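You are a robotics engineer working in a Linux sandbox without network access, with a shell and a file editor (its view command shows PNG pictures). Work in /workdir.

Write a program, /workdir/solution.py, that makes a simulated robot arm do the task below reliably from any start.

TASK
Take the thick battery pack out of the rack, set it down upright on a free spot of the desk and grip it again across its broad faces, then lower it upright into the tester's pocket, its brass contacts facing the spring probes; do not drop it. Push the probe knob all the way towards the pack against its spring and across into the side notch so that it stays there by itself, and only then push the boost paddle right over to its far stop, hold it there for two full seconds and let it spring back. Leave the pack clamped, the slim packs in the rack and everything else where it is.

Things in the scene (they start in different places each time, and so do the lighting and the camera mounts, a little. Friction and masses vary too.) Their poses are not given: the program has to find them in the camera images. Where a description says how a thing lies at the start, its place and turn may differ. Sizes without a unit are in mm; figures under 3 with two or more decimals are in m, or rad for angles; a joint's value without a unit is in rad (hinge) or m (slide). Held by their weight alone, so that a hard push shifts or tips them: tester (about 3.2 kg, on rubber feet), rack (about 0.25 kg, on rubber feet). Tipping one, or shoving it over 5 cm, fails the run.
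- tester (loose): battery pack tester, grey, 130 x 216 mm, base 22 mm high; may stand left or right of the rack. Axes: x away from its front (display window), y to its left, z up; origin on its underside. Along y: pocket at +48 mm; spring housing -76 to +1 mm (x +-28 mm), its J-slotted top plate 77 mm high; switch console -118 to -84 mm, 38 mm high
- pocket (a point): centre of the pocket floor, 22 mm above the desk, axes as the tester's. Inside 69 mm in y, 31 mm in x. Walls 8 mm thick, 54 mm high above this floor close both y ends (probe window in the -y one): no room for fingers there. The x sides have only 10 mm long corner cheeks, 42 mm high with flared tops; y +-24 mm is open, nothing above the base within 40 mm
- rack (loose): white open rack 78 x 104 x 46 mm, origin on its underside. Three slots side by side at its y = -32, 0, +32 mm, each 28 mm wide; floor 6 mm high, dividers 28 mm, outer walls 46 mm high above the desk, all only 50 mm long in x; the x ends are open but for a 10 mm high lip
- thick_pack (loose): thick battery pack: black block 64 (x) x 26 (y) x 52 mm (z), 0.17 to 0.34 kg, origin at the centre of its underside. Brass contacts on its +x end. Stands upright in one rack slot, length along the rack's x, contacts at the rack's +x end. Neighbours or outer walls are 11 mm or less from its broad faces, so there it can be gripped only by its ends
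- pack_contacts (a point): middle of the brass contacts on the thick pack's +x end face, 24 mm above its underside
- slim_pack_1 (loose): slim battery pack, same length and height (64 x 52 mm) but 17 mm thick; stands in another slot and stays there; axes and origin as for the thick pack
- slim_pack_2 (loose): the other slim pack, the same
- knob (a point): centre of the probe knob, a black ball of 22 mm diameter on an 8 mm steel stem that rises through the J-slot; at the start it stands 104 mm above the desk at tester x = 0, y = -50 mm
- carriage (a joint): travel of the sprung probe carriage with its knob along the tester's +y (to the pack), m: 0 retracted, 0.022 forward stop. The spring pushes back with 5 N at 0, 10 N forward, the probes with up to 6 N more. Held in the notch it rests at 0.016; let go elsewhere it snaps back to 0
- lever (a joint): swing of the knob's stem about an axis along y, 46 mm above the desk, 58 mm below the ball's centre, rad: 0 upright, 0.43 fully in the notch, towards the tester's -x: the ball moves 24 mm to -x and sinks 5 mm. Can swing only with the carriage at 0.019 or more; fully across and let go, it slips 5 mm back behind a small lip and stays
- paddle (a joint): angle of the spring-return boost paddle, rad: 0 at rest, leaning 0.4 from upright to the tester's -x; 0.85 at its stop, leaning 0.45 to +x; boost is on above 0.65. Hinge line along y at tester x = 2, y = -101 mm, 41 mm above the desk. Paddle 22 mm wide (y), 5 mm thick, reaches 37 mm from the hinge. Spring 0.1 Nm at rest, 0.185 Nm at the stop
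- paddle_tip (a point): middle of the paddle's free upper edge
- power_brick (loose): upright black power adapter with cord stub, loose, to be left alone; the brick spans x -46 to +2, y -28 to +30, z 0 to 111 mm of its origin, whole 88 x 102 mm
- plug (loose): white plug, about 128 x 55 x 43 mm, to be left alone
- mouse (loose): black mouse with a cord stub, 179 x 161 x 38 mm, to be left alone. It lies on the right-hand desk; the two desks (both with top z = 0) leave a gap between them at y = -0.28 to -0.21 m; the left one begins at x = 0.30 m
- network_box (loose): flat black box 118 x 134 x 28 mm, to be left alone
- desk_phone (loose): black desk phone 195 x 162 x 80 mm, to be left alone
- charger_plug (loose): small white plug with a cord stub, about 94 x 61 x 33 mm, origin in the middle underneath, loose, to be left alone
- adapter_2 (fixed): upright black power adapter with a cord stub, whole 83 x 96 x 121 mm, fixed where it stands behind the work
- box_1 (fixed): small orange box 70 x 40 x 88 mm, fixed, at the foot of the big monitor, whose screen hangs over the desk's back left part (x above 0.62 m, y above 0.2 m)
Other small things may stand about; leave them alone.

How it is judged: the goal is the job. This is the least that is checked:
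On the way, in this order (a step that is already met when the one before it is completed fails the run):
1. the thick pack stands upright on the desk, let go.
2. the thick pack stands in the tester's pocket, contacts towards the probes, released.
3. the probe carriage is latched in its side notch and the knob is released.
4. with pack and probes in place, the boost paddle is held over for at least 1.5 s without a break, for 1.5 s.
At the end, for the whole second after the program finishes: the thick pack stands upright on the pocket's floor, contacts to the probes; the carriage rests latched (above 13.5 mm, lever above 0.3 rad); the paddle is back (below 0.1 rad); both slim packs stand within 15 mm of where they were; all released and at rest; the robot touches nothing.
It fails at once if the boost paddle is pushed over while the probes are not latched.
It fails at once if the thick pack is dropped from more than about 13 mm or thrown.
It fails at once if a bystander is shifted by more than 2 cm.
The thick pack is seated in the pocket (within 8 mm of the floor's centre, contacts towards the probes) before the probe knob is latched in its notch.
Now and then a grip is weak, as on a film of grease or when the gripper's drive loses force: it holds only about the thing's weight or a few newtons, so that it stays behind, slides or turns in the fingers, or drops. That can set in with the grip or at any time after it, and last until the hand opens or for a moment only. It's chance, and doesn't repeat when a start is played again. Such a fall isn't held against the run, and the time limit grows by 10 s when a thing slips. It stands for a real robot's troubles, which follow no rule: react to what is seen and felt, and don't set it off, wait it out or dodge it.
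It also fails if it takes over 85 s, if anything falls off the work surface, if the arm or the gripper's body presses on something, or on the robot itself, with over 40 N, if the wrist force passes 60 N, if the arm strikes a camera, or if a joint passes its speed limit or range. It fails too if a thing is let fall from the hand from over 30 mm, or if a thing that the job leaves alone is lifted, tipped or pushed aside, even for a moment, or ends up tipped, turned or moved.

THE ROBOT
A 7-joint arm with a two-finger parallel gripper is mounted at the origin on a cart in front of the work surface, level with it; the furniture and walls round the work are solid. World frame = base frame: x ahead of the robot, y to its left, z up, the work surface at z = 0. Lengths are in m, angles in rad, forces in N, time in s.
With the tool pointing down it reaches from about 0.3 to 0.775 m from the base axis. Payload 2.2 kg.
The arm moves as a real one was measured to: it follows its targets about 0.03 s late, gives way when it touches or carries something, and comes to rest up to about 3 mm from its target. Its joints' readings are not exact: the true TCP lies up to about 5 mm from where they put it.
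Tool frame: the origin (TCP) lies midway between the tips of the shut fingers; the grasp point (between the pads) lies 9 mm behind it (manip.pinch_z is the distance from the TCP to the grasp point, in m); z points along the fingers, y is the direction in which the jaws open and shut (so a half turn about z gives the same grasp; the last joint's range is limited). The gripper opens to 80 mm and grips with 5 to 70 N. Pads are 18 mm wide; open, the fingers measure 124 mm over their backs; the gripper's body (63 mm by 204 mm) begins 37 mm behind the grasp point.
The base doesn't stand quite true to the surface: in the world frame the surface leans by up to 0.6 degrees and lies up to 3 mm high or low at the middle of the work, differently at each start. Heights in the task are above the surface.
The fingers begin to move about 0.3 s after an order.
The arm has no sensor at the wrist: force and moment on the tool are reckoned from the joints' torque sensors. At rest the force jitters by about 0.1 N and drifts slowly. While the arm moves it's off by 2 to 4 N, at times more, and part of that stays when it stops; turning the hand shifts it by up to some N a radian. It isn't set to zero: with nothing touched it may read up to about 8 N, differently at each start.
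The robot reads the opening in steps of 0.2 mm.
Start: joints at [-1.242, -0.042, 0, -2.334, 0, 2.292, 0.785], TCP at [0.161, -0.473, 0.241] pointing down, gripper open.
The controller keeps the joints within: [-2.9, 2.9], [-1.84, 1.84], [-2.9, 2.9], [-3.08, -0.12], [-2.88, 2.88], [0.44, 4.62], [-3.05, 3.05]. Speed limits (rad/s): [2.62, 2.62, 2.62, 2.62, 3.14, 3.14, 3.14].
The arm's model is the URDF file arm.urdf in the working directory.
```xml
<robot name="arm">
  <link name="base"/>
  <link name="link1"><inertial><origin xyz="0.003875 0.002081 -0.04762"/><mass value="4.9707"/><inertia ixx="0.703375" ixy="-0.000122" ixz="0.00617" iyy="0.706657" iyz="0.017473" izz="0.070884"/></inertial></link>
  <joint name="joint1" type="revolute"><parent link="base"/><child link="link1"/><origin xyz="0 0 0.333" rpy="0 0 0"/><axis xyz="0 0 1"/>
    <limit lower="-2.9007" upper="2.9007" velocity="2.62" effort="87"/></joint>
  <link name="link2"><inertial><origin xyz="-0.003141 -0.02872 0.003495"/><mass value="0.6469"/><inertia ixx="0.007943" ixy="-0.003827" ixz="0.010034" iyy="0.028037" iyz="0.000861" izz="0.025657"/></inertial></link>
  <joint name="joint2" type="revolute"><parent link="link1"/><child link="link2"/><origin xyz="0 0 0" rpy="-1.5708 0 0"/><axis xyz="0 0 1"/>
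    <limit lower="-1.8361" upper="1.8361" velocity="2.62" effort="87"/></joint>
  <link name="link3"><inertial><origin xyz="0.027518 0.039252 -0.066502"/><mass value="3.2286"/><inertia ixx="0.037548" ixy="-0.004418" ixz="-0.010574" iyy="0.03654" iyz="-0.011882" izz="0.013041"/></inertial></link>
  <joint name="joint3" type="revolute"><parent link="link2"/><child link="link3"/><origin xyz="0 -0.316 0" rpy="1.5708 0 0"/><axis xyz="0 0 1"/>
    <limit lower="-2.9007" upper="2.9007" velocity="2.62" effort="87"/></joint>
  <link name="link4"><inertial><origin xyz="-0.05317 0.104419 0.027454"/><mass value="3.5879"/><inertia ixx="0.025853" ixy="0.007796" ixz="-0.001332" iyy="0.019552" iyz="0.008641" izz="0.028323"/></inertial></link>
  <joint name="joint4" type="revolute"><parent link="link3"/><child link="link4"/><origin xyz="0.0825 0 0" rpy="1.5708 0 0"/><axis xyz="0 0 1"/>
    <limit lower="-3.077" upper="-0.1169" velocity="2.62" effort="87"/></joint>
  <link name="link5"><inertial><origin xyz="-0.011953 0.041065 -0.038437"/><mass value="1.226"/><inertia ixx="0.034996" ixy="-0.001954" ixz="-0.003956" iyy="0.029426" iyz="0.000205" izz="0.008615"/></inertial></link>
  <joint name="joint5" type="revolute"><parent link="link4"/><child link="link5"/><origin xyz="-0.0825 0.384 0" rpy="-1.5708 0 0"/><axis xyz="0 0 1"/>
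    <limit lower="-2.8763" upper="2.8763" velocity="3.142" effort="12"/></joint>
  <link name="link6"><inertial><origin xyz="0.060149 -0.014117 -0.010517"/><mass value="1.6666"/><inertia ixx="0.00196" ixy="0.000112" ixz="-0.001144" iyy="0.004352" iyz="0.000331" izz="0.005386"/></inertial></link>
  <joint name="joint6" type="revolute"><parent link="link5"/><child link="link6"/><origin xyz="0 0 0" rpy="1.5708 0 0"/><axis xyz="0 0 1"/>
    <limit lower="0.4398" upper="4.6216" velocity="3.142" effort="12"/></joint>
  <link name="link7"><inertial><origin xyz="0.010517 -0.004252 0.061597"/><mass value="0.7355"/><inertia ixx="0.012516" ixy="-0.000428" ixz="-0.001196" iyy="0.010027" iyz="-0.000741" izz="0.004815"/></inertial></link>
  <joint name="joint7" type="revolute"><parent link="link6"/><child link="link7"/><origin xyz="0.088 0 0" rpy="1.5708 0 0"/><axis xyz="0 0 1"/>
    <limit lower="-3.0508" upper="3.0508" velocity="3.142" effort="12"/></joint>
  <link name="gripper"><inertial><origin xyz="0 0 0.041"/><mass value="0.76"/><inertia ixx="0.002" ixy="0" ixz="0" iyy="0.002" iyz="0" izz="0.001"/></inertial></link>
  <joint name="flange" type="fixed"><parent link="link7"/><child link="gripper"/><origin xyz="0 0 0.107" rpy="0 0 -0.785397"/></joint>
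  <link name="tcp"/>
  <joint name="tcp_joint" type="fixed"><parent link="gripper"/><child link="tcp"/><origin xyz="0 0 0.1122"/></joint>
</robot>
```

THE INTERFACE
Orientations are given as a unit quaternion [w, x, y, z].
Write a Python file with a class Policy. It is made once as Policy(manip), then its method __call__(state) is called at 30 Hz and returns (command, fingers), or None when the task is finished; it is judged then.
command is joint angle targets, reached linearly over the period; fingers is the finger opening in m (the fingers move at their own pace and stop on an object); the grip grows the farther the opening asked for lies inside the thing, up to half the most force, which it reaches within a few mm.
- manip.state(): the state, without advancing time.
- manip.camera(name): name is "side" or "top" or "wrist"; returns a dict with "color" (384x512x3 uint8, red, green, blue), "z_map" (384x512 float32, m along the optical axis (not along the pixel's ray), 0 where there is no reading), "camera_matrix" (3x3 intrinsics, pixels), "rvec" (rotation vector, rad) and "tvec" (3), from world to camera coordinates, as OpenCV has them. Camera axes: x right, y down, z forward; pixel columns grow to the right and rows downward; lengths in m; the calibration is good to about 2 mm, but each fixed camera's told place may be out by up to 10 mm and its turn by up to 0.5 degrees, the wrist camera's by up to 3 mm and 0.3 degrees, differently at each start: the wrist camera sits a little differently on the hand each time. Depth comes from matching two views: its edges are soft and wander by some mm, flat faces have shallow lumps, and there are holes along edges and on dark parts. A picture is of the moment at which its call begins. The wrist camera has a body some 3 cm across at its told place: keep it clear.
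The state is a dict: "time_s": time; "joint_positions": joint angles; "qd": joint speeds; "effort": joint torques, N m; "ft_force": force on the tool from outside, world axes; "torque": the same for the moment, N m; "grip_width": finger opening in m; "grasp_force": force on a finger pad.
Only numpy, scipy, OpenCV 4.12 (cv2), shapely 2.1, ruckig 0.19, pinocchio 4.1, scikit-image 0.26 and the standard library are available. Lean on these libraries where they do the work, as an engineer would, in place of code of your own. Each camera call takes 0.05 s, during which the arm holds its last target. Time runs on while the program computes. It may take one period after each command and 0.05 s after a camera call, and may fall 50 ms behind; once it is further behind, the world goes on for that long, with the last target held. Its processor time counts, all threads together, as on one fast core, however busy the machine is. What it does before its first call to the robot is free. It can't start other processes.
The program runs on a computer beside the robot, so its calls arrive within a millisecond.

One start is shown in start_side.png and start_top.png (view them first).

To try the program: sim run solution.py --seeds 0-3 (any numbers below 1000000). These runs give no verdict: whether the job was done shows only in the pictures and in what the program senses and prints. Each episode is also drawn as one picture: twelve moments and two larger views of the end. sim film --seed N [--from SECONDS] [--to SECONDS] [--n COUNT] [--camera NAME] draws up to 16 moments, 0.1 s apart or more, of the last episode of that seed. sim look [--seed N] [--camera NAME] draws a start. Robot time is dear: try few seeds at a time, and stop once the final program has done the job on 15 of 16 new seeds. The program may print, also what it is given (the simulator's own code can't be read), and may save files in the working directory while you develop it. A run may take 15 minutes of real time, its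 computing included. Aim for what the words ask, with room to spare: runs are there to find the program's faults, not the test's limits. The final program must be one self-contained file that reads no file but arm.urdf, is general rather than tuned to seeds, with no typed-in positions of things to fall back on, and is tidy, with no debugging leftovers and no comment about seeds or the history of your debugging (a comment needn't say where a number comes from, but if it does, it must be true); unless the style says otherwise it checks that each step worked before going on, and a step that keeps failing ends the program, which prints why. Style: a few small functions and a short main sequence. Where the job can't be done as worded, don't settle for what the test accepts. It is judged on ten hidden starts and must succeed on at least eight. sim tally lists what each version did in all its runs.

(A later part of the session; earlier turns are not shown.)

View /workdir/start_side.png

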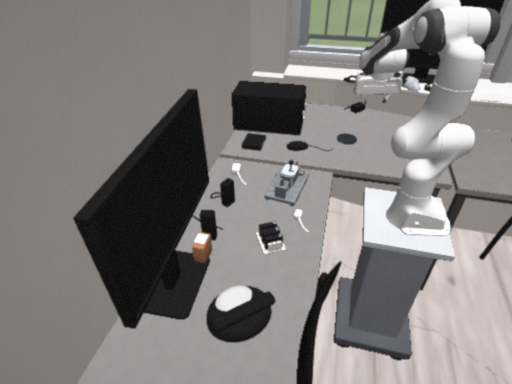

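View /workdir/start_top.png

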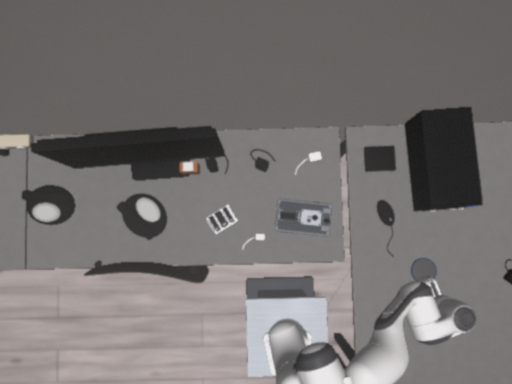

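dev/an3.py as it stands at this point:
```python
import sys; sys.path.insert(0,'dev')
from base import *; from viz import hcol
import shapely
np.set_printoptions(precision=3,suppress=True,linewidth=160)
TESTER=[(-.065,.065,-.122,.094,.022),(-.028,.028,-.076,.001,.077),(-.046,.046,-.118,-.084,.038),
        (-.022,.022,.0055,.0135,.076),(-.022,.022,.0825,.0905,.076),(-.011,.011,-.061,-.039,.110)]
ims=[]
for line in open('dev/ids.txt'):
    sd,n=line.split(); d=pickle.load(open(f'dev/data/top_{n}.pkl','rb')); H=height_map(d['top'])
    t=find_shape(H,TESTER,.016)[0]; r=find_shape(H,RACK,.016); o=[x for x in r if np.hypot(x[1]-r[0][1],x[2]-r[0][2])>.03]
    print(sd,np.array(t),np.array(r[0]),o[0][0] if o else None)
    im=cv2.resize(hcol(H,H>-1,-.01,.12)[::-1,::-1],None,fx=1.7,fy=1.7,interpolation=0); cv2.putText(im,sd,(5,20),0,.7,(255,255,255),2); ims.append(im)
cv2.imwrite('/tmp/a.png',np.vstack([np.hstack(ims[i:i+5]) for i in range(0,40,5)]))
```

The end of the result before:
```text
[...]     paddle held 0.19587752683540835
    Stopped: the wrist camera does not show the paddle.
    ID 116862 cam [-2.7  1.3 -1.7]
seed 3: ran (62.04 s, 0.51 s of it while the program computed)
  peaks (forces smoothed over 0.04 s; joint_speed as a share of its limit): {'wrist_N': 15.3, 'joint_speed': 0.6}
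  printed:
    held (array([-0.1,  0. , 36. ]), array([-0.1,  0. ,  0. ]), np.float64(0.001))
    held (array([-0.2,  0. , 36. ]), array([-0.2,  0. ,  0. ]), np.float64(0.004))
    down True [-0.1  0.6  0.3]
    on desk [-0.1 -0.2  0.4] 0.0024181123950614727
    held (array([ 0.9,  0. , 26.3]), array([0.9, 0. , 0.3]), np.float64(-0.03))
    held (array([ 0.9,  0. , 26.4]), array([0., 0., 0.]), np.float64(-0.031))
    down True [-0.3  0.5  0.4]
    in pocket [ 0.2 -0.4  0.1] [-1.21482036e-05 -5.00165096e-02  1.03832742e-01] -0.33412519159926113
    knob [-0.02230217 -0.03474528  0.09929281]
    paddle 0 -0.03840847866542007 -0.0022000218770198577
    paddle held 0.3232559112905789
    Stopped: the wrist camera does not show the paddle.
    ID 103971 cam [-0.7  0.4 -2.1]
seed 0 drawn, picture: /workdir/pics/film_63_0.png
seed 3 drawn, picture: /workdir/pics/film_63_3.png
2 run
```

```bash
cd /workdir; cat > dev/show.py <<'E'
import sys,pickle; sys.path.insert(0,'.')
import numpy as np, cv2
d=pickle.load(open(f'dev/data/s{sys.argv[1]}.pkl','rb'))
ims=[]
for c in d['shots']:
    if c['name']=='top' and c['state']['time_s']<1: continue
    im=c['color'][...,::-1].copy(); cv2.putText(im,'%.1f'%c['state']['time_s'],(5,25),0,.9,(0,255,255),2); ims.append(cv2.resize(im,None,fx=.75,fy=.75,interpolation=cv2.INTER_AREA))
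while len(ims)%5: ims.append(ims[0]*0)
cv2.imwrite('/tmp/a.png',np.vstack([np.hstack(ims[i:i+5]) for i in range(0,len(ims),5)]))
E
cat > dev/tr.py <<'E'
import sys,pickle; sys.path.insert(0,'.')
import numpy as np
np.set_printoptions(precision=1,suppress=True,linewidth=200,formatter={'float':lambda x:'%6.1f'%x})
d=pickle.load(open(f'dev/data/s{sys.argv[1]}.pkl','rb')); T=d['tester']; a,b,k=float(sys.argv[2]),float(sys.argv[3]),int(sys.argv[4])
for e in [e for e in d['log'] if a<=e['time_s']<=b][::k]:
    g=(e['goal'][:3,3]-T[:3,3])@T[:3,:3]*1e3; t=(e['tool'][:3,3]-T[:3,3])@T[:3,:3]*1e3
    print('%.2f'%e['time_s'],g,t,'F',e['ft_force']@T[:3,:3],'w %.1f/%.1f g %.1f'%(e['grip_width']*1e3,e['fingers']*1e3,e['grasp_force']))
E
python dev/show.py 0; python dev/tr.py 0 0 60 6
```

View /tmp/a.png

```text
0.00 [-200.1 -554.6  238.1] [-200.1 -554.7  238.1] F [   1.2    2.2   -2.8] w 80.4/80.0 g 0.0
0.71 [-197.7 -548.3  237.6] [-199.7 -553.1  237.1] F [   0.3    1.4   -2.9] w 80.4/80.0 g 0.0
0.91 [-185.0 -515.7  235.1] [-189.4 -531.2  235.2] F [  -0.8    0.3   -3.4] w 80.0/80.0 g 0.0
1.11 [-160.2 -452.2  230.1] [-166.7 -473.8  231.3] F [  -2.7    0.3   -4.7] w 80.0/80.0 g 0.0
1.31 [-130.5 -375.9  224.2] [-137.5 -396.4  225.6] F [  -5.9   -0.8   -2.7] w 80.0/80.0 g 0.0
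1.51 [-100.5 -299.0  218.3] [-108.7 -319.6  219.6] F [  -5.3   -3.1   -3.9] w 80.0/80.0 g 0.0
1.71 [ -70.6 -222.2  212.3] [ -81.3 -242.0  214.5] F [  -7.0   -6.7   -3.5] w 80.0/80.0 g 0.0
1.91 [ -40.7 -145.5  206.3] [ -51.5 -165.9  207.9] F [  -5.1   -9.2   -4.2] w 80.0/80.0 g 0.0
2.11 [ -14.3  -77.8  201.1] [ -23.1  -92.4  202.1] F [  -4.4   -9.7   -4.9] w 80.0/80.0 g 0.0
2.31 [   0.9  -38.8  198.1] [  -2.9  -43.6  197.1] F [  -3.0  -10.2   -3.3] w 80.0/80.0 g 0.0
2.51 [   4.7  -29.1  197.3] [   4.3  -29.1  196.8] F [  -2.2  -12.3   -4.7] w 80.0/80.0 g 0.0
2.71 [   4.8  -28.9  196.7] [   4.8  -29.9  197.1] F [  -2.0  -12.7   -4.3] w 80.0/80.0 g 0.0
2.91 [   4.9  -29.0  183.0] [   4.1  -29.2  192.1] F [  -1.4  -12.6   -2.4] w 80.0/80.0 g 0.0
3.11 [   5.3  -29.1  158.3] [   4.5  -29.5  164.2] F [  -0.9  -11.2   -4.6] w 80.0/80.0 g 0.0
3.31 [   5.4  -29.2  147.5] [   5.5  -29.4  146.8] F [  -1.9  -12.5   -3.9] w 80.0/80.0 g 0.0
3.51 [   5.4  -29.2  147.3] [   5.8  -29.3  147.2] F [  -2.8  -12.4   -2.6] w 80.0/80.0 g 0.0
3.71 [   5.4  -29.2  147.3] [   5.8  -29.3  147.3] F [  -2.9  -12.5   -3.0] w 80.0/80.0 g 0.0
3.96 [   2.3  -25.7  147.2] [   5.2  -28.5  147.1] F [  -2.6  -13.0   -2.6] w 80.0/80.0 g 0.0
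4.16 [ -18.9   -2.0  146.8] [  -7.8  -13.7  146.9] F [  -1.1  -12.9   -2.8] w 80.0/80.0 g 0.0
4.36 [ -64.4   48.7  145.9] [ -47.5   31.8  145.7] F [  -1.5  -14.4   -5.4] w 80.0/80.0 g 0.0
4.56 [-120.1  110.8  144.8] [-104.3   94.4  144.7] F [  -1.3  -12.4   -3.9] w 80.0/80.0 g 0.0
4.76 [-167.2  163.3  143.9] [-157.5  152.4  143.5] F [  -0.6  -12.6   -4.9] w 80.0/80.0 g 0.0
4.96 [-190.6  189.3  143.4] [-189.8  186.2  143.5] F [  -2.7  -12.0   -4.8] w 80.0/80.0 g 0.0
5.16 [-194.5  193.7  143.3] [-194.7  193.0  143.0] F [  -1.4  -13.8   -3.7] w 80.0/80.0 g 0.0
5.36 [-194.5  193.7  140.6] [-194.1  193.0  142.8] F [  -1.3  -13.8   -2.7] w 80.0/80.0 g 0.0
5.56 [-194.2  193.6  122.3] [-194.5  193.0  131.2] F [  -0.8  -13.6   -2.4] w 80.0/80.0 g 0.0
5.76 [-194.0  193.5  105.2] [-194.0  192.9  106.5] F [  -0.3  -13.1   -4.3] w 80.0/80.0 g 0.0
5.96 [-194.0  193.5  103.3] [-193.6  193.3  102.4] F [  -0.4  -12.8   -3.7] w 80.0/80.0 g 0.0
6.16 [-194.0  193.5  103.3] [-193.7  193.7  103.0] F [  -0.6  -12.2   -3.9] w 80.0/80.0 g 0.0
6.41 [-194.3  194.8  103.3] [-193.8  193.8  103.0] F [  -0.3  -12.5   -3.9] w 80.0/80.0 g 0.0
6.61 [-198.8  211.9  103.1] [-197.3  201.7  104.6] F [  -0.5  -14.0   -3.6] w 80.0/80.0 g 0.0
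6.81 [-205.7  238.1  102.9] [-205.1  230.5  103.5] F [  -2.0  -12.7   -4.2] w 80.0/80.0 g 0.0
7.01 [-208.7  249.2  102.8] [-208.8  248.4  102.8] F [  -1.4  -12.5   -3.7] w 80.0/80.0 g 0.0
7.21 [-208.7  249.4  102.2] [-208.1  248.8  103.1] F [  -1.4  -13.1   -3.5] w 80.0/80.0 g 0.0
7.41 [-208.6  249.3   90.2] [-208.7  248.0   97.6] F [  -0.5  -13.6   -2.5] w 80.0/80.0 g 0.0
7.61 [-208.4  249.2   75.8] [-208.7  248.0   76.8] F [   0.4  -12.1   -4.5] w 80.0/80.0 g 0.0
7.81 [-208.3  249.2   74.2] [-207.5  249.8   73.5] F [   1.0  -11.3   -3.9] w 80.0/80.0 g 0.0
8.01 [-208.3  249.2   74.2] [-207.9  249.7   73.9] F [   0.9  -11.7   -3.7] w 80.0/80.0 g 0.0
8.21 [-208.2  249.2   67.4] [-208.5  249.0   73.1] F [   0.7  -12.0   -2.4] w 80.0/80.0 g 0.0
8.41 [-208.0  249.1   51.6] [-209.0  247.8   57.2] F [  -1.0  -13.3   -2.8] w 80.0/80.0 g 0.0
8.61 [-207.8  249.0   35.8] [-207.9  248.8   41.0] F [   0.1  -13.2   -3.2] w 80.0/80.0 g 0.0
8.81 [-207.7  249.0   29.2] [-207.8  248.8   28.8] F [  -0.1  -13.0   -4.1] w 80.0/80.0 g 0.0
9.01 [-207.7  249.0   29.2] [-206.9  250.1   29.3] F [  -0.4  -13.5   -2.8] w 80.0/80.0 g 0.0
9.21 [-207.7  249.0   29.2] [-207.2  249.7   29.3] F [  -0.7  -14.0   -3.2] w 80.0/56.0 g 0.0
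9.41 [-207.7  249.0   29.2] [-207.2  249.7   29.3] F [  -0.7  -13.8   -3.1] w 79.0/56.0 g 0.0
9.61 [-207.7  249.0   29.2] [-207.2  249.7   29.3] F [  -0.1  -13.8   -2.9] w 63.7/56.0 g 35.0
9.81 [-207.7  249.0   29.4] [-207.2  249.7   29.3] F [  -0.3  -14.0   -3.0] w 63.7/56.0 g 35.0
10.01 [-207.8  249.0   36.6] [-207.5  249.4   30.8] F [  -0.9  -14.8   -6.3] w 63.7/56.0 g 35.0
10.21 [-207.9  249.0   41.2] [-208.1  249.1   42.2] F [  -0.0  -13.1   -4.3] w 63.7/56.0 g 35.0
10.46 [-207.9  249.1   43.9] [-208.9  248.4   41.5] F [   0.1  -12.9   -4.9] w 63.7/56.0 g 35.0
10.66 [-208.2  249.2   65.0] [-207.7  250.5   52.7] F [   1.5  -13.6   -6.4] w 63.7/56.0 g 35.0
10.86 [-208.6  249.3   92.0] [-208.4  250.5   85.5] F [  -0.9  -12.5   -3.4] w 63.7/56.0 g 35.0
11.06 [-208.7  249.4  101.1] [-209.0  249.6  100.6] F [   0.1  -13.0   -5.5] w 63.7/56.0 g 35.0
11.26 [-208.1  249.2  101.2] [-209.3  248.7  100.0] F [  -0.7  -13.4   -6.6] w 63.7/56.0 g 35.0
11.46 [-200.0  247.0  101.3] [-205.0  247.6  101.1] F [  -1.1  -12.7   -6.5] w 63.7/56.0 g 35.0
11.66 [-179.4  241.2  101.6] [-186.9  241.4  100.8] F [  -2.7  -12.3   -5.1] w 63.7/56.0 g 35.0
11.86 [-155.1  234.4  102.0] [-162.0  234.4  101.0] F [  -3.1  -11.3   -6.3] w 63.7/56.0 g 35.0
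12.06 [-130.8  227.7  102.4] [-138.2  227.6  101.3] F [  -4.9   -9.7   -6.4] w 63.7/56.0 g 35.0
12.26 [-106.5  220.9  102.7] [-113.9  220.8  101.5] F [  -7.6   -7.8   -5.4] w 63.7/56.0 g 35.0
12.46 [ -82.2  214.1  103.1] [ -89.8  214.1  101.8] F [  -6.7   -6.6   -6.0] w 63.7/56.0 g 35.0
12.66 [ -62.1  208.5  103.4] [ -67.0  207.8  102.0] F [  -5.3   -4.7   -5.5] w 63.7/56.0 g 35.0
12.86 [ -54.5  206.4  103.5] [ -55.1  205.0  102.0] F [  -5.0   -3.5   -5.2] w 63.7/56.0 g 35.0
13.06 [ -54.1  206.2  103.4] [ -54.7  206.3  102.6] F [  -5.1   -3.6   -5.0] w 63.7/56.0 g 35.0
13.26 [ -53.9  206.2   92.9] [ -54.8  205.4  100.2] F [  -5.5   -4.8   -4.2] w 63.7/56.0 g 35.0
13.46 [ -53.6  206.0   68.2] [ -54.8  205.2   75.2] F [  -8.4   -3.8   -5.3] w 63.7/56.0 g 35.0
13.66 [ -53.4  206.0   54.0] [ -54.0  205.3   52.9] F [  -5.9   -5.3   -7.0] w 63.7/56.0 g 35.0
13.86 [ -53.4  206.0   53.3] [ -52.7  206.4   53.1] F [  -5.8   -4.6   -5.3] w 63.7/56.0 g 35.0
14.11 [ -53.4  206.0   53.3] [ -52.9  206.3   53.1] F [  -6.3   -4.4   -5.4] w 63.7/56.0 g 35.0
14.31 [ -53.4  206.0   53.4] [ -53.3  206.0   53.0] F [  -6.5   -4.6   -5.4] w 63.7/56.0 g 35.0
14.51 [ -53.4  206.0   53.4] [ -53.3  206.0   53.3] F [  -6.4   -4.6   -5.1] w 63.7/56.0 g 35.0
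14.71 [ -53.4  205.9   50.8] [ -53.3  206.0   53.3] F [  -6.3   -4.7   -5.2] w 63.7/56.0 g 35.0
14.91 [ -53.4  205.9   41.0] [ -54.7  204.9   45.9] F [  -5.8   -5.1   -5.0] w 63.7/56.0 g 35.0
15.11 [ -53.4  205.8   31.2] [ -53.8  205.4   34.0] F [  -6.7   -4.8   -4.8] w 63.7/56.0 g 35.0
15.31 [ -53.4  205.8   28.4] [ -53.4  205.7   28.2] F [  -6.3   -5.3   -5.1] w 63.7/56.0 g 35.0
15.51 [ -53.4  205.8   27.9] [ -52.8  206.2   28.6] F [  -6.7   -5.4   -4.9] w 63.7/56.0 g 35.0
15.71 [ -53.4  205.8   25.5] [ -53.2  205.9   27.5] F [  -5.9   -4.3   -4.5] w 63.7/56.0 g 35.0
15.91 [ -53.4  205.8   23.1] [ -53.2  205.8   25.2] F [  -6.9   -4.0   -4.8] w 63.7/56.0 g 35.0
16.11 [ -53.4  205.8   21.2] [ -53.2  205.8   25.0] F [  -8.2   -5.4    0.9] w 63.7/56.0 g 35.0
16.31 [ -53.4  205.8   21.2] [ -53.1  205.9   25.0] F [  -8.2   -5.5    1.0] w 63.7/80.0 g 35.0
16.51 [ -53.4  205.8   21.2] [ -53.2  205.9   24.4] F [  -6.7   -3.6   -3.2] w 67.2/80.0 g 0.0
16.71 [ -53.4  205.8   21.2] [ -52.9  206.1   22.4] F [  -7.0   -3.3   -3.7] w 79.5/80.0 g 0.0
16.91 [ -53.5  205.8   28.5] [ -52.5  206.5   23.3] F [  -6.6   -4.0   -4.8] w 80.0/80.0 g 0.0
17.11 [ -53.8  206.0   51.0] [ -52.0  207.4   43.1] F [  -6.2   -3.6   -2.6] w 80.0/80.0 g 0.0
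17.31 [ -54.0  206.0   65.4] [ -53.6  206.5   65.2] F [  -6.5   -4.6   -3.0] w 80.0/80.0 g 0.0
17.51 [ -54.0  206.0   66.4] [ -54.7  205.6   65.5] F [  -6.0   -6.4   -4.6] w 80.0/80.0 g 0.0
17.71 [ -54.1  206.1   75.1] [ -53.7  206.4   68.2] F [  -6.6   -5.3   -5.5] w 80.0/80.0 g 0.0
17.91 [ -54.2  206.2   86.4] [ -53.7  206.9   85.4] F [  -6.2   -3.7   -3.9] w 80.0/80.0 g 0.0
18.11 [ -54.2  206.1   87.2] [ -55.5  205.5   87.1] F [  -5.8   -3.7   -3.2] w 80.0/80.0 g 0.0
18.31 [ -53.9  205.2   87.2] [ -54.8  205.7   86.6] F [  -5.5   -4.5   -3.5] w 80.0/80.0 g 0.0
18.51 [ -52.5  201.4   87.2] [ -53.3  203.8   86.6] F [  -5.7   -5.5   -2.0] w 80.0/80.0 g 0.0
18.71 [ -50.1  194.8   87.3] [ -50.9  197.9   85.9] F [  -6.9   -7.6   -3.9] w 80.0/80.0 g 0.0
18.91 [ -47.4  187.2   87.4] [ -48.1  190.1   86.3] F [  -2.3  -10.8   -3.6] w 80.0/80.0 g 0.0
19.11 [ -44.7  180.0   87.4] [ -45.3  182.6   86.3] F [  -2.2  -10.7   -2.9] w 80.0/80.0 g 0.0
19.31 [ -42.9  175.0   87.5] [ -42.7  176.1   86.5] F [  -2.0  -12.7   -4.5] w 80.0/80.0 g 0.0
19.51 [ -42.2  173.1   87.5] [ -41.6  173.2   86.5] F [   0.1  -12.9   -3.9] w 80.0/80.0 g 0.0
19.71 [ -42.2  173.0   87.5] [ -41.7  172.9   86.7] F [   0.4  -11.9   -2.9] w 80.0/80.0 g 0.0
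19.91 [ -42.2  173.0   87.5] [ -42.0  172.9   87.2] F [   0.5  -12.0   -3.0] w 80.0/80.0 g 0.0
20.21 [ -42.7  174.3   87.5] [ -42.0  172.9   87.3] F [   0.4  -11.8   -3.1] w 80.0/50.0 g 0.0
20.41 [ -48.4  188.5   87.3] [ -46.0  180.3   88.0] F [   1.1  -14.4   -3.3] w 80.0/50.0 g 0.0
20.61 [ -54.5  204.1   87.2] [ -55.7  202.1   87.5] F [   0.7  -11.6   -3.6] w 64.2/50.0 g 0.0
20.81 [ -55.3  206.1   87.1] [ -54.9  205.0   86.8] F [   0.7  -12.9   -3.4] w 50.4/50.0 g 0.0
21.01 [ -55.3  206.1   80.8] [ -55.3  204.9   85.7] F [   0.4  -12.5   -2.4] w 49.9/50.0 g 0.0
21.21 [ -55.1  206.0   70.6] [ -55.4  205.1   71.8] F [  -0.3  -12.8   -2.3] w 49.9/50.0 g 0.0
21.41 [ -55.1  206.0   69.9] [ -54.2  206.4   68.9] F [  -0.1  -12.1   -1.7] w 49.9/50.0 g 0.0
21.61 [ -55.1  206.0   69.7] [ -54.6  206.3   69.8] F [  -0.2  -12.0   -3.3] w 49.9/50.0 g 0.0
21.81 [ -55.0  206.0   60.7] [ -55.7  205.5   67.5] F [   0.3  -11.4   -2.0] w 49.9/50.0 g 0.0
22.01 [ -54.8  205.9   44.7] [ -56.0  204.9   48.7] F [  -0.9  -12.6   -3.2] w 49.9/50.0 g 0.0
22.21 [ -54.6  205.8   29.3] [ -54.8  205.6   34.5] F [  -0.1  -12.7   -3.4] w 49.9/50.0 g 0.0
22.41 [ -54.5  205.8   24.9] [ -54.5  205.7   23.6] F [   0.1  -12.1   -4.0] w 49.9/50.0 g 0.0
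22.61 [ -54.5  205.8   24.9] [ -53.5  206.6   25.3] F [  -0.0  -12.6   -3.2] w 49.9/50.0 g 0.0
22.81 [ -54.5  205.8   24.9] [ -53.8  206.3   25.1] F [   0.2  -12.7   -3.7] w 49.9/18.0 g 0.0
23.01 [ -54.5  205.8   24.9] [ -53.8  206.3   25.1] F [   0.2  -12.5   -3.7] w 46.5/18.0 g 0.0
23.21 [ -54.5  205.8   24.9] [ -53.8  206.3   25.1] F [   0.3  -12.6   -3.8] w 27.6/18.0 g 0.0
23.41 [ -54.5  205.8   24.9] [ -53.8  206.3   25.1] F [   0.1  -12.6   -3.6] w 25.8/18.0 g 35.0
23.61 [ -54.6  205.8   29.0] [ -53.9  206.3   25.3] F [   0.4  -12.8   -6.4] w 25.8/18.0 g 35.0
23.81 [ -54.7  205.8   36.6] [ -54.4  206.1   34.5] F [   0.3  -13.1   -5.5] w 25.8/18.0 g 35.0
24.06 [ -54.7  205.8   37.5] [ -56.1  204.8   36.6] F [   0.6  -13.5   -7.8] w 25.8/18.0 g 35.0
24.26 [ -54.9  205.9   51.7] [ -54.3  206.4   41.5] F [   1.6  -13.0   -8.1] w 25.8/18.0 g 35.0
24.46 [ -55.2  206.1   79.8] [ -54.2  207.3   71.1] F [  -0.6  -14.2   -5.7] w 25.8/18.0 g 35.0
24.66 [ -55.5  206.2   95.9] [ -55.5  206.8   94.3] F [  -1.1  -12.0   -3.6] w 25.8/18.0 g 35.0
24.86 [ -55.5  206.2   97.1] [ -56.3  205.8   95.5] F [  -1.6  -12.6   -5.1] w 25.8/18.0 g 35.0
25.06 [ -55.6  206.2  104.2] [ -55.4  206.5   98.3] F [  -1.0  -13.1   -5.9] w 25.8/18.0 g 35.0
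25.26 [ -55.6  206.3  108.8] [ -55.5  206.6  110.2] F [  -0.8  -13.3   -5.1] w 25.8/18.0 g 35.0
25.46 [ -54.7  203.7  108.9] [ -56.1  205.4  108.4] F [  -0.4  -12.9   -6.2] w 25.8/18.0 g 35.0
25.66 [ -46.3  179.7  109.1] [ -49.8  192.9  107.8] F [  -0.5  -10.7   -5.0] w 25.8/18.0 g 35.0
25.86 [ -28.7  129.9  109.6] [ -32.8  145.2  108.3] F [  -2.5  -12.1   -5.5] w 25.8/18.0 g 35.0
26.06 [ -10.7   78.9  110.2] [ -13.8   89.8  108.4] F [  -1.5  -13.2   -4.3] w 25.8/18.0 g 35.0
26.26 [  -1.1   51.8  110.5] [  -0.8   52.1  108.7] F [  -2.0  -14.7   -6.2] w 25.8/18.0 g 35.0
26.46 [   0.1   48.2  110.5] [  -0.3   49.3  109.2] F [  -3.0  -13.3   -6.3] w 25.8/18.0 g 35.0
26.66 [   0.1   48.2  110.5] [  -0.3   49.2  109.8] F [  -3.1  -13.8   -6.1] w 25.8/18.0 g 35.0
26.91 [   0.1   48.2  110.5] [  -0.0   48.7  110.1] F [  -3.0  -14.1   -6.5] w 25.8/18.0 g 35.0
27.11 [   0.1   48.2  110.5] [   0.1   48.4  110.4] F [  -2.8  -13.8   -6.5] w 25.8/18.0 g 35.0
27.31 [   0.1   48.2  107.9] [  -0.1   48.3  110.2] F [  -2.5  -13.9   -6.6] w 25.8/18.0 g 35.0
27.51 [   0.1   48.2   98.2] [  -0.9   47.8  103.1] F [  -2.9  -12.6   -4.8] w 25.8/18.0 g 35.0
27.71 [   0.1   48.2   88.2] [  -0.6   47.8   91.0] F [  -3.2  -12.5   -5.4] w 25.8/18.0 g 35.0
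27.91 [   0.1   48.2   78.2] [  -0.2   48.0   82.3] F [  -3.5  -12.3   -4.7] w 25.8/18.0 g 35.0
28.11 [   0.1   48.2   68.2] [   0.0   48.1   71.1] F [  -3.2  -12.5   -4.8] w 25.8/18.0 g 35.0
28.31 [   0.1   48.2   58.2] [   0.1   48.1   61.9] F [  -3.1  -12.5   -4.8] w 25.8/18.0 g 35.0
28.51 [   0.1   48.2   53.5] [   0.3   48.2   52.8] F [  -1.6  -12.2   -5.5] w 25.8/18.0 g 35.0
28.71 [   0.1   48.2   53.4] [   1.4   48.7   53.4] F [  -1.4  -11.4   -5.2] w 25.8/18.0 g 35.0
28.91 [   0.1   48.2   51.0] [   1.1   48.6   53.0] F [  -1.5  -11.4   -4.7] w 25.8/18.0 g 35.0
29.11 [   0.1   48.2   48.6] [   0.3   48.2   50.3] F [  -1.5  -12.5   -4.9] w 25.8/18.0 g 35.0
29.31 [   0.1   48.2   46.2] [   0.5   48.3   48.9] F [  -1.9  -12.7   -2.3] w 25.8/18.0 g 35.0
29.51 [   0.1   48.2   45.2] [   0.5   48.2   48.8] F [  -3.0  -13.1    0.5] w 25.8/50.0 g 35.0
29.71 [   0.1   48.2   45.2] [   0.5   48.2   48.8] F [  -2.9  -13.2    0.8] w 25.8/50.0 g 35.0
29.91 [   0.1   48.2   45.2] [   0.5   48.2   47.1] F [  -2.1  -12.0   -3.5] w 34.9/50.0 g 0.0
30.11 [   0.1   48.2   45.2] [   1.0   48.4   46.7] F [  -1.7  -12.6   -2.8] w 49.4/50.0 g 0.0
30.31 [   0.0   48.3   52.5] [   1.2   48.5   47.2] F [  -1.6  -12.3   -3.7] w 49.9/50.0 g 0.0
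30.51 [  -0.3   48.4   75.0] [   2.2   48.9   66.9] F [  -1.5  -12.0   -3.6] w 49.9/50.0 g 0.0
30.71 [  -0.5   48.5   89.4] [   0.6   48.2   89.1] F [  -2.3  -12.0   -1.0] w 49.9/50.0 g 0.0
30.91 [  -0.5   48.5   90.4] [  -1.0   47.9   89.5] F [  -2.8  -12.4   -1.7] w 49.9/50.0 g 0.0
31.11 [  -0.6   48.5  101.0] [   0.1   48.5   92.2] F [  -2.7  -12.4   -3.3] w 49.9/50.0 g 0.0
31.31 [  -1.0   48.7  128.3] [   0.5   48.7  118.7] F [  -0.8  -11.5   -4.1] w 49.9/50.0 g 0.0
31.51 [  -1.3   48.8  147.7] [  -0.8   48.2  145.4] F [  -2.8  -12.3   -2.4] w 49.9/50.0 g 0.0
31.71 [  -1.3   48.8  149.6] [  -1.4   48.5  149.1] F [  -2.9  -12.5   -3.2] w 49.9/50.0 g 0.0
31.91 [  -1.2   41.4  149.6] [  -1.2   47.7  148.8] F [  -2.2  -11.5   -2.8] w 49.9/50.0 g 0.0
32.11 [  -0.6   12.8  149.8] [   0.6   23.6  148.7] F [  -2.0  -11.7   -3.0] w 49.9/50.0 g 0.0
32.31 [  -0.1  -16.6  150.0] [   0.9  -11.7  149.3] F [  -2.5  -11.8   -3.2] w 49.9/50.0 g 0.0
32.51 [   0.0  -25.0  150.0] [   0.8  -26.4  149.4] F [  -2.8  -12.7   -4.4] w 49.9/50.0 g 0.0
32.71 [   0.0  -25.1  150.0] [   0.1  -23.7  149.7] F [  -2.5  -13.0   -3.6] w 49.9/50.0 g 0.0
32.91 [   0.0  -25.1  150.0] [   0.1  -24.5  149.9] F [  -3.2  -13.4   -3.0] w 49.9/40.0 g 0.0
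33.16 [   0.0  -25.6  150.0] [   0.0  -25.0  149.9] F [  -2.8  -12.5   -3.0] w 49.9/40.0 g 0.0
33.36 [  -0.1  -28.0  150.1] [   0.2  -27.1  149.7] F [  -2.0  -10.8   -2.7] w 43.8/40.0 g 0.0
33.56 [  -0.2  -32.6  150.1] [   0.4  -31.7  149.3] F [  -4.7  -10.0   -4.4] w 40.1/40.0 g 0.0
33.76 [  -0.4  -38.2  150.1] [   0.2  -37.4  149.3] F [  -6.7   -6.5   -4.1] w 40.1/40.0 g 0.0
33.96 [  -0.6  -43.7  150.1] [   0.0  -43.0  149.1] F [  -6.5   -5.8   -3.3] w 40.1/40.0 g 0.0
34.16 [  -0.7  -47.8  150.2] [  -0.2  -47.4  149.1] F [  -5.6   -2.4   -2.5] w 40.1/40.0 g 0.0
34.36 [  -0.8  -49.5  150.2] [  -0.5  -49.2  149.1] F [  -3.7   -1.7   -3.6] w 40.1/40.0 g 0.0
34.56 [  -0.8  -49.7  150.2] [  -0.6  -49.6  149.3] F [  -4.4   -1.7   -3.1] w 40.1/40.0 g 0.0
34.76 [  -0.7  -49.7  145.7] [  -1.0  -49.7  149.3] F [  -3.9   -1.6   -2.3] w 40.1/40.0 g 0.0
34.96 [  -0.6  -49.8  132.9] [  -1.7  -50.0  137.4] F [  -4.3   -1.2   -4.0] w 40.1/40.0 g 0.0
35.16 [  -0.5  -49.8  130.2] [  -0.3  -49.8  128.5] F [  -4.9   -1.2   -4.9] w 40.1/40.0 g 0.0
35.36 [  -0.5  -49.8  125.6] [   0.2  -49.6  130.3] F [  -4.9   -1.7   -3.4] w 40.1/40.0 g 0.0
35.56 [  -0.3  -49.9  110.3] [  -0.6  -50.0  116.7] F [  -5.3   -2.6   -2.9] w 40.1/40.0 g 0.0
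35.76 [  -0.1  -50.0   96.8] [  -0.2  -50.1   99.2] F [  -5.5   -2.2   -3.6] w 40.1/40.0 g 0.0
35.96 [  -0.1  -50.0   95.2] [   0.1  -50.0   95.3] F [  -6.7   -2.5   -2.5] w 40.1/40.0 g 0.0
36.16 [  -0.1  -50.0   95.2] [   0.4  -50.0   95.5] F [  -6.5   -2.7   -1.9] w 40.1/40.0 g 0.0
36.36 [  -0.1  -50.0   95.2] [   0.4  -49.9   95.5] F [  -6.5   -2.5   -2.0] w 40.1/14.0 g 0.0
36.56 [  -0.1  -50.0   95.2] [   0.4  -49.9   95.5] F [  -6.4   -2.5   -2.0] w 40.1/14.0 g 0.0
36.76 [  -0.1  -50.0   95.2] [   0.4  -49.9   95.5] F [  -6.4   -2.5   -1.8] w 24.4/14.0 g 0.0
36.96 [  -0.1  -50.0   95.2] [   0.4  -50.1   95.5] F [  -6.2   -2.5   -1.3] w 20.4/14.0 g 35.0
37.16 [  -0.1  -48.0   95.2] [   0.4  -50.0   95.5] F [  -6.2   -4.0   -1.0] w 20.4/14.0 g 35.0
37.36 [  -0.1  -45.0   95.2] [   0.3  -49.6   95.5] F [  -5.8   -7.8   -0.9] w 20.4/14.0 g 35.0
37.56 [  -0.1  -42.0   95.2] [  -0.1  -47.5   95.5] F [  -5.4   -8.7   -2.0] w 20.4/14.0 g 35.0
37.76 [  -0.0  -39.0   95.2] [  -0.1  -44.8   95.5] F [  -5.5  -10.3   -1.6] w 20.4/14.0 g 35.0
37.96 [  -0.0  -36.0   95.2] [  -0.1  -42.2   95.5] F [  -5.4  -10.2   -2.3] w 20.4/14.0 g 35.0
38.16 [  -0.0  -33.0   95.2] [  -0.0  -39.6   95.6] F [  -5.2  -11.2   -2.8] w 20.4/14.0 g 35.0
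38.36 [  -0.0  -30.0   95.2] [   0.0  -37.5   95.5] F [  -4.2  -11.9   -2.1] w 20.4/14.0 g 35.0
38.56 [  -0.0  -27.0   95.2] [   0.0  -35.2   95.5] F [  -4.2  -13.2   -2.4] w 20.4/14.0 g 35.0
38.76 [  -0.0  -24.0   95.2] [   0.1  -33.2   95.5] F [  -4.1  -14.4   -2.3] w 20.4/14.0 g 35.0
38.96 [  -0.0  -21.0   95.2] [   0.2  -31.2   95.6] F [  -4.2  -14.9   -2.5] w 20.4/14.0 g 35.0
39.16 [  -0.0  -18.0   95.2] [   0.3  -29.2   95.5] F [  -5.1  -15.5   -2.2] w 20.4/14.0 g 35.0
39.36 [  -0.0  -16.0   95.2] [   0.4  -27.2   95.6] F [  -5.5  -16.4   -2.2] w 20.4/14.0 g 35.0
39.56 [  -0.0  -16.0   95.2] [   0.4  -27.1   95.6] F [  -5.2  -16.3   -2.2] w 20.4/14.0 g 35.0
39.76 [  -0.6  -16.0   95.1] [   0.4  -27.1   95.6] F [  -5.4  -16.3   -2.0] w 20.4/14.0 g 35.0
39.96 [  -5.4  -16.0   94.7] [  -0.8  -27.0   95.4] F [  -4.5  -16.4    0.1] w 20.4/14.0 g 35.0
40.16 [  -9.7  -16.0   94.4] [  -5.6  -26.9   95.1] F [  -3.3  -16.7   -1.7] w 20.4/14.0 g 35.0
40.36 [ -11.1  -16.0   94.0] [  -7.0  -26.9   94.9] F [  -2.6  -16.7   -1.7] w 20.4/14.0 g 35.0
40.56 [ -15.9  -16.0   92.8] [ -10.5  -26.7   94.2] F [  -3.0  -16.2    0.2] w 20.4/14.0 g 35.0
40.76 [ -19.4  -16.0   91.9] [ -15.8  -26.6   92.9] F [  -4.3  -15.7    0.3] w 20.4/14.0 g 35.0
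40.96 [ -21.2  -16.0   91.0] [ -16.7  -26.7   92.6] F [  -4.4  -15.5    0.9] w 20.4/14.0 g 35.0
41.16 [ -25.8  -16.0   88.9] [ -21.1  -26.7   91.1] F [  -3.9  -16.1    1.4] w 20.4/14.0 g 35.0
41.36 [ -28.3  -16.0   87.8] [ -25.6  -26.7   89.1] F [  -4.2  -16.1    0.6] w 20.4/14.0 g 35.0
41.56 [ -28.3  -16.0   87.8] [ -25.6  -26.7   89.0] F [  -4.0  -15.7    0.7] w 20.4/14.0 g 35.0
41.76 [ -28.2  -16.6   87.9] [ -25.6  -26.7   89.0] F [  -4.0  -15.6    0.6] w 20.4/14.0 g 35.0
41.96 [ -27.4  -20.4   88.3] [ -25.1  -28.1   89.3] F [  -4.0  -14.4    0.7] w 20.4/14.0 g 35.0
42.16 [ -26.5  -24.2   88.8] [ -24.2  -31.1   89.7] F [  -4.1  -12.7   -0.7] w 20.4/14.0 g 35.0
42.36 [ -25.6  -28.1   89.2] [ -23.6  -33.5   90.0] F [  -3.8   -9.5   -1.7] w 20.4/14.0 g 35.0
42.56 [ -24.7  -32.0   89.7] [ -23.5  -33.9   90.0] F [  -4.4   -4.9   -2.2] w 20.4/14.0 g 35.0
42.76 [ -24.2  -34.0   89.9] [ -23.4  -34.1   90.1] F [  -4.1   -1.4   -3.2] w 20.4/14.0 g 35.0
42.96 [ -24.2  -34.0   89.9] [ -23.4  -34.1   90.1] F [  -4.0   -1.4   -3.2] w 20.4/40.0 g 35.0
43.16 [ -24.2  -34.0   89.9] [ -23.4  -34.2   90.0] F [  -4.1   -1.3   -3.9] w 23.9/40.0 g 0.0
43.36 [ -24.2  -34.0   89.9] [ -23.5  -34.0   90.0] F [  -4.1   -0.9   -4.0] w 39.1/40.0 g 0.0
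43.56 [ -24.3  -34.0   97.0] [ -23.2  -33.9   91.2] F [  -4.5   -0.9   -4.9] w 40.1/40.0 g 0.0
43.76 [ -24.6  -33.9  116.3] [ -23.6  -33.7  110.2] F [  -6.5   -1.1   -3.1] w 40.1/40.0 g 0.0
43.96 [ -24.7  -33.8  124.8] [ -25.1  -33.7  126.1] F [  -4.3   -1.9   -3.3] w 40.1/40.0 g 0.0
44.16 [ -24.7  -33.8  126.3] [ -25.8  -34.1  125.0] F [  -4.5   -2.6   -4.4] w 40.1/40.0 g 0.0
44.36 [ -24.9  -33.7  139.6] [ -23.9  -33.5  131.7] F [  -5.7   -2.6   -5.7] w 40.1/40.0 g 0.0
44.56 [ -25.0  -33.7  149.4] [ -25.0  -33.5  150.6] F [  -5.6   -1.5   -2.5] w 40.1/40.0 g 0.0
44.76 [ -25.0  -33.6  149.7] [ -25.9  -33.8  149.8] F [  -6.1   -1.8   -4.0] w 40.1/40.0 g 0.0
44.96 [ -24.0  -33.3  149.7] [ -24.8  -33.5  150.2] F [  -5.0   -1.8   -4.3] w 40.1/40.0 g 0.0
45.16 [ -20.8  -32.2  149.7] [ -22.8  -32.8  149.7] F [  -5.7   -4.5   -4.3] w 40.1/40.0 g 0.0
45.36 [ -15.5  -30.4  149.8] [ -18.1  -30.8  149.5] F [  -7.3   -6.0   -2.9] w 40.1/40.0 g 0.0
45.56 [  -9.8  -28.4  149.9] [ -12.3  -28.9  149.6] F [  -6.3   -8.8   -2.8] w 40.1/40.0 g 0.0
45.76 [  -4.5  -26.6  149.9] [  -6.7  -27.1  149.6] F [  -5.7  -10.2   -3.1] w 40.1/40.0 g 0.0
45.96 [  -1.1  -25.4  150.0] [  -2.3  -25.9  149.6] F [  -2.9  -10.9   -4.1] w 40.1/40.0 g 0.0
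46.16 [  -0.1  -25.0  150.0] [  -0.6  -25.4  149.7] F [  -2.6  -12.4   -3.3] w 40.1/40.0 g 0.0
46.36 [  -0.0  -25.0  150.0] [  -0.3  -25.4  149.8] F [  -2.8  -12.5   -3.2] w 40.1/40.0 g 0.0
46.56 [  -0.0  -25.0  150.0] [  -0.0  -25.3  149.9] F [  -2.6  -12.9   -3.4] w 40.1/40.0 g 0.0
46.81 [  -1.3  -27.4  150.0] [  -0.1  -25.5  149.9] F [  -2.6  -12.4   -3.1] w 40.1/0.0 g 0.0
47.01 [ -12.0  -47.9  149.9] [  -5.2  -36.9  148.3] F [  -2.4  -10.6   -4.0] w 38.9/0.0 g 0.0
47.21 [ -28.6  -79.7  149.9] [ -22.4  -71.6  149.5] F [  -4.0  -11.9   -3.2] w 20.9/0.0 g 0.0
47.41 [ -38.6  -98.7  149.9] [ -36.7  -97.2  149.2] F [  -2.9  -13.6   -3.1] w 2.2/0.0 g 0.0
47.61 [ -39.6 -100.6  149.9] [ -39.4 -100.1  149.7] F [  -2.1  -12.6   -4.0] w 0.5/0.0 g 0.0
47.81 [ -39.5 -100.7  143.1] [ -39.8 -100.2  148.8] F [  -1.7  -13.5   -2.5] w 0.5/0.0 g 0.0
48.01 [ -39.3 -100.8  128.8] [ -40.0 -100.7  132.3] F [  -0.8  -12.2   -4.0] w 0.5/0.0 g 0.0
48.21 [ -39.3 -100.8  126.0] [ -38.8 -100.7  124.5] F [  -2.5  -13.2   -3.6] w 0.5/0.0 g 0.0
48.41 [ -39.2 -100.8  121.4] [ -38.8 -100.6  125.5] F [  -2.3  -12.8   -3.0] w 0.5/0.0 g 0.0
48.61 [ -39.0 -100.9  102.9] [ -39.8 -100.9  111.1] F [  -2.8  -12.5   -2.7] w 0.5/0.0 g 0.0
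48.81 [ -38.7 -101.0   82.9] [ -39.9 -101.3   88.2] F [  -2.2  -11.1   -2.6] w 0.5/0.0 g 0.0
49.01 [ -38.5 -101.1   67.5] [ -39.7 -101.5   70.4] F [  -2.3  -11.2   -2.4] w 0.5/0.0 g 0.0
49.21 [ -38.5 -101.1   66.0] [ -37.7 -101.4   65.0] F [  -3.0  -12.2   -1.9] w 0.5/0.0 g 0.0
49.41 [ -38.5 -101.1   66.0] [ -37.7 -101.4   66.0] F [  -2.5  -12.0   -2.3] w 0.5/0.0 g 0.0
49.61 [ -37.3 -101.1   66.0] [ -37.8 -101.2   66.0] F [  -2.5  -12.0   -2.4] w 0.5/0.0 g 0.0
49.81 [ -33.3 -101.1   66.0] [ -35.4 -100.9   67.3] F [  -2.6  -12.3   -2.2] w 0.5/0.0 g 0.0
50.01 [ -29.3 -101.1   66.0] [ -31.2 -100.6   66.9] F [  -2.1  -12.6   -2.1] w 0.5/0.0 g 0.0
50.21 [ -25.3 -101.1   66.0] [ -27.6 -100.7   67.0] F [  -4.6  -12.3   -0.8] w 0.5/0.0 g 1.6
50.41 [ -21.3 -101.1   66.0] [ -25.8 -100.7   67.7] F [  -7.3  -12.2    1.7] w 0.5/0.0 g 2.7
50.61 [ -17.3 -101.1   66.0] [ -21.2 -100.6   68.8] F [  -7.1  -12.1    1.7] w 0.5/0.0 g 2.5
50.81 [ -13.3 -101.1   66.0] [ -17.1 -100.5   68.0] F [  -6.9  -12.4    0.6] w 0.5/0.0 g 2.2
51.01 [  -9.3 -101.1   66.0] [ -13.0 -100.5   68.3] F [  -6.8  -12.5    1.2] w 0.5/0.0 g 2.4
51.21 [  -5.3 -101.1   66.0] [  -9.5 -100.5   68.3] F [  -8.0  -13.0    1.5] w 0.5/0.0 g 2.9
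51.41 [  -1.3 -101.1   66.0] [  -5.6 -100.5   67.9] F [  -8.0  -11.9   -0.3] w 0.5/0.0 g 3.0
51.61 [   2.7 -101.1   66.0] [  -2.1 -100.5   67.3] F [  -7.6  -11.5   -0.3] w 0.5/0.0 g 3.1
51.81 [   6.7 -101.1   66.0] [   0.0 -100.5   66.8] F [ -10.9  -12.2   -0.4] w 0.5/0.0 g 4.9
52.01 [   9.5 -101.2   66.0] [   0.5 -100.5   66.9] F [ -17.3  -12.8    2.5] w 0.5/0.0 g 8.4
52.21 [   9.5 -101.2   66.0] [   0.5 -100.5   66.9] F [ -17.7  -12.9    2.0] w 0.5/0.0 g 8.4
52.41 [   9.5 -101.2   66.0] [   0.5 -100.5   66.9] F [ -17.7  -12.9    2.2] w 0.5/0.0 g 8.4
52.61 [   9.5 -101.2   66.0] [   0.5 -100.5   66.9] F [ -17.6  -13.0    2.1] w 0.5/0.0 g 8.4
52.81 [   9.5 -101.2   66.0] [   0.5 -100.5   66.9] F [ -17.7  -12.9    2.0] w 0.5/0.0 g 8.4
53.01 [   9.5 -101.2   66.0] [   0.5 -100.5   66.9] F [ -17.7  -12.9    1.9] w 0.5/0.0 g 8.4
53.26 [   9.5 -101.2   66.0] [   0.5 -100.5   66.9] F [ -17.7  -12.9    2.0] w 0.5/0.0 g 8.4
53.46 [   9.5 -101.2   66.0] [   0.5 -100.5   66.9] F [ -17.5  -12.9    2.3] w 0.5/0.0 g 8.4
53.66 [   9.5 -101.2   66.0] [   0.5 -100.5   66.9] F [ -17.5  -12.9    2.0] w 0.5/0.0 g 8.4
53.86 [   9.5 -101.2   66.0] [   0.5 -100.5   66.9] F [ -17.6  -12.9    2.0] w 0.5/0.0 g 8.4
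54.06 [   9.5 -101.2   66.0] [   0.5 -100.5   66.9] F [ -17.8  -13.0    2.1] w 0.5/0.0 g 8.4
54.26 [   9.5 -101.2   66.0] [   0.5 -100.5   66.9] F [ -17.5  -13.1    2.1] w 0.5/0.0 g 8.4
54.46 [   5.2 -101.1   66.0] [   0.4 -100.5   66.8] F [ -16.6  -12.0    2.8] w 0.5/0.0 g 8.1
54.66 [  -6.7 -101.1   66.0] [  -1.7 -100.7   66.7] F [  -5.6  -11.0    2.3] w 0.5/0.0 g 3.3
54.86 [ -18.7 -101.1   66.0] [ -15.5 -101.2   67.1] F [  -7.5   -9.5    2.4] w 0.5/0.0 g 2.8
55.06 [ -30.7 -101.1   66.0] [ -27.5 -101.2   64.0] F [  -5.4  -10.4   -5.8] w 0.5/0.0 g 1.0
55.26 [ -38.3 -101.1   66.0] [ -36.4 -102.5   65.0] F [  -3.5  -11.8   -4.1] w 0.5/0.0 g 0.0
55.46 [ -38.5 -101.1   67.4] [ -38.6 -101.7   65.9] F [  -2.4  -10.7   -4.0] w 0.5/0.0 g 0.0
55.66 [ -38.7 -101.0   85.1] [ -36.9 -101.4   74.0] F [  -1.9  -12.3   -5.2] w 0.5/0.0 g 0.0
55.86 [ -39.1 -100.8  113.1] [ -36.9 -100.7  105.8] F [  -3.0  -12.0   -3.4] w 0.5/0.0 g 0.0
56.06 [ -39.3 -100.8  125.6] [ -38.6 -100.6  125.4] F [  -2.5  -12.5   -2.7] w 0.5/0.0 g 0.0
56.26 [ -39.3 -100.8  126.6] [ -39.8 -100.8  125.3] F [  -2.4  -13.1   -4.9] w 0.5/0.0 g 0.0
56.46 [ -39.5 -100.7  137.8] [ -38.6 -100.6  129.7] F [  -2.2  -13.2   -5.4] w 0.5/0.0 g 0.0
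56.66 [ -39.6 -100.6  149.2] [ -39.2 -100.5  148.8] F [  -3.0  -12.4   -1.9] w 0.5/0.0 g 0.0
56.86 [ -39.5 -100.5  149.9] [ -40.4 -100.8  150.0] F [  -3.5  -12.6   -2.5] w 0.5/0.0 g 0.0
57.06 [ -34.5  -90.9  149.9] [ -38.1  -97.8  150.4] F [  -4.1  -13.1   -1.7] w 0.5/0.0 g 0.0
57.26 [ -19.3  -61.8  149.9] [ -25.7  -72.1  149.8] F [  -4.0  -12.8   -3.0] w 0.5/0.0 g 0.0
57.46 [  -4.4  -33.5  149.9] [  -8.5  -39.7  149.6] F [  -0.7  -11.2   -3.1] w 0.5/0.0 g 0.0
57.66 [  -0.1  -25.2  150.0] [  -0.0  -25.0  149.4] F [  -2.4  -12.9   -3.6] w 0.5/0.0 g 0.0
57.86 [  -0.0  -25.1  150.0] [   0.3  -26.0  149.5] F [  -2.2  -12.9   -3.3] w 0.5/0.0 g 0.0
58.06 [  -0.0  -25.1  150.0] [   0.3  -26.0  149.5] F [  -2.4  -12.8   -3.4] w 0.5/0.0 g 0.0
```

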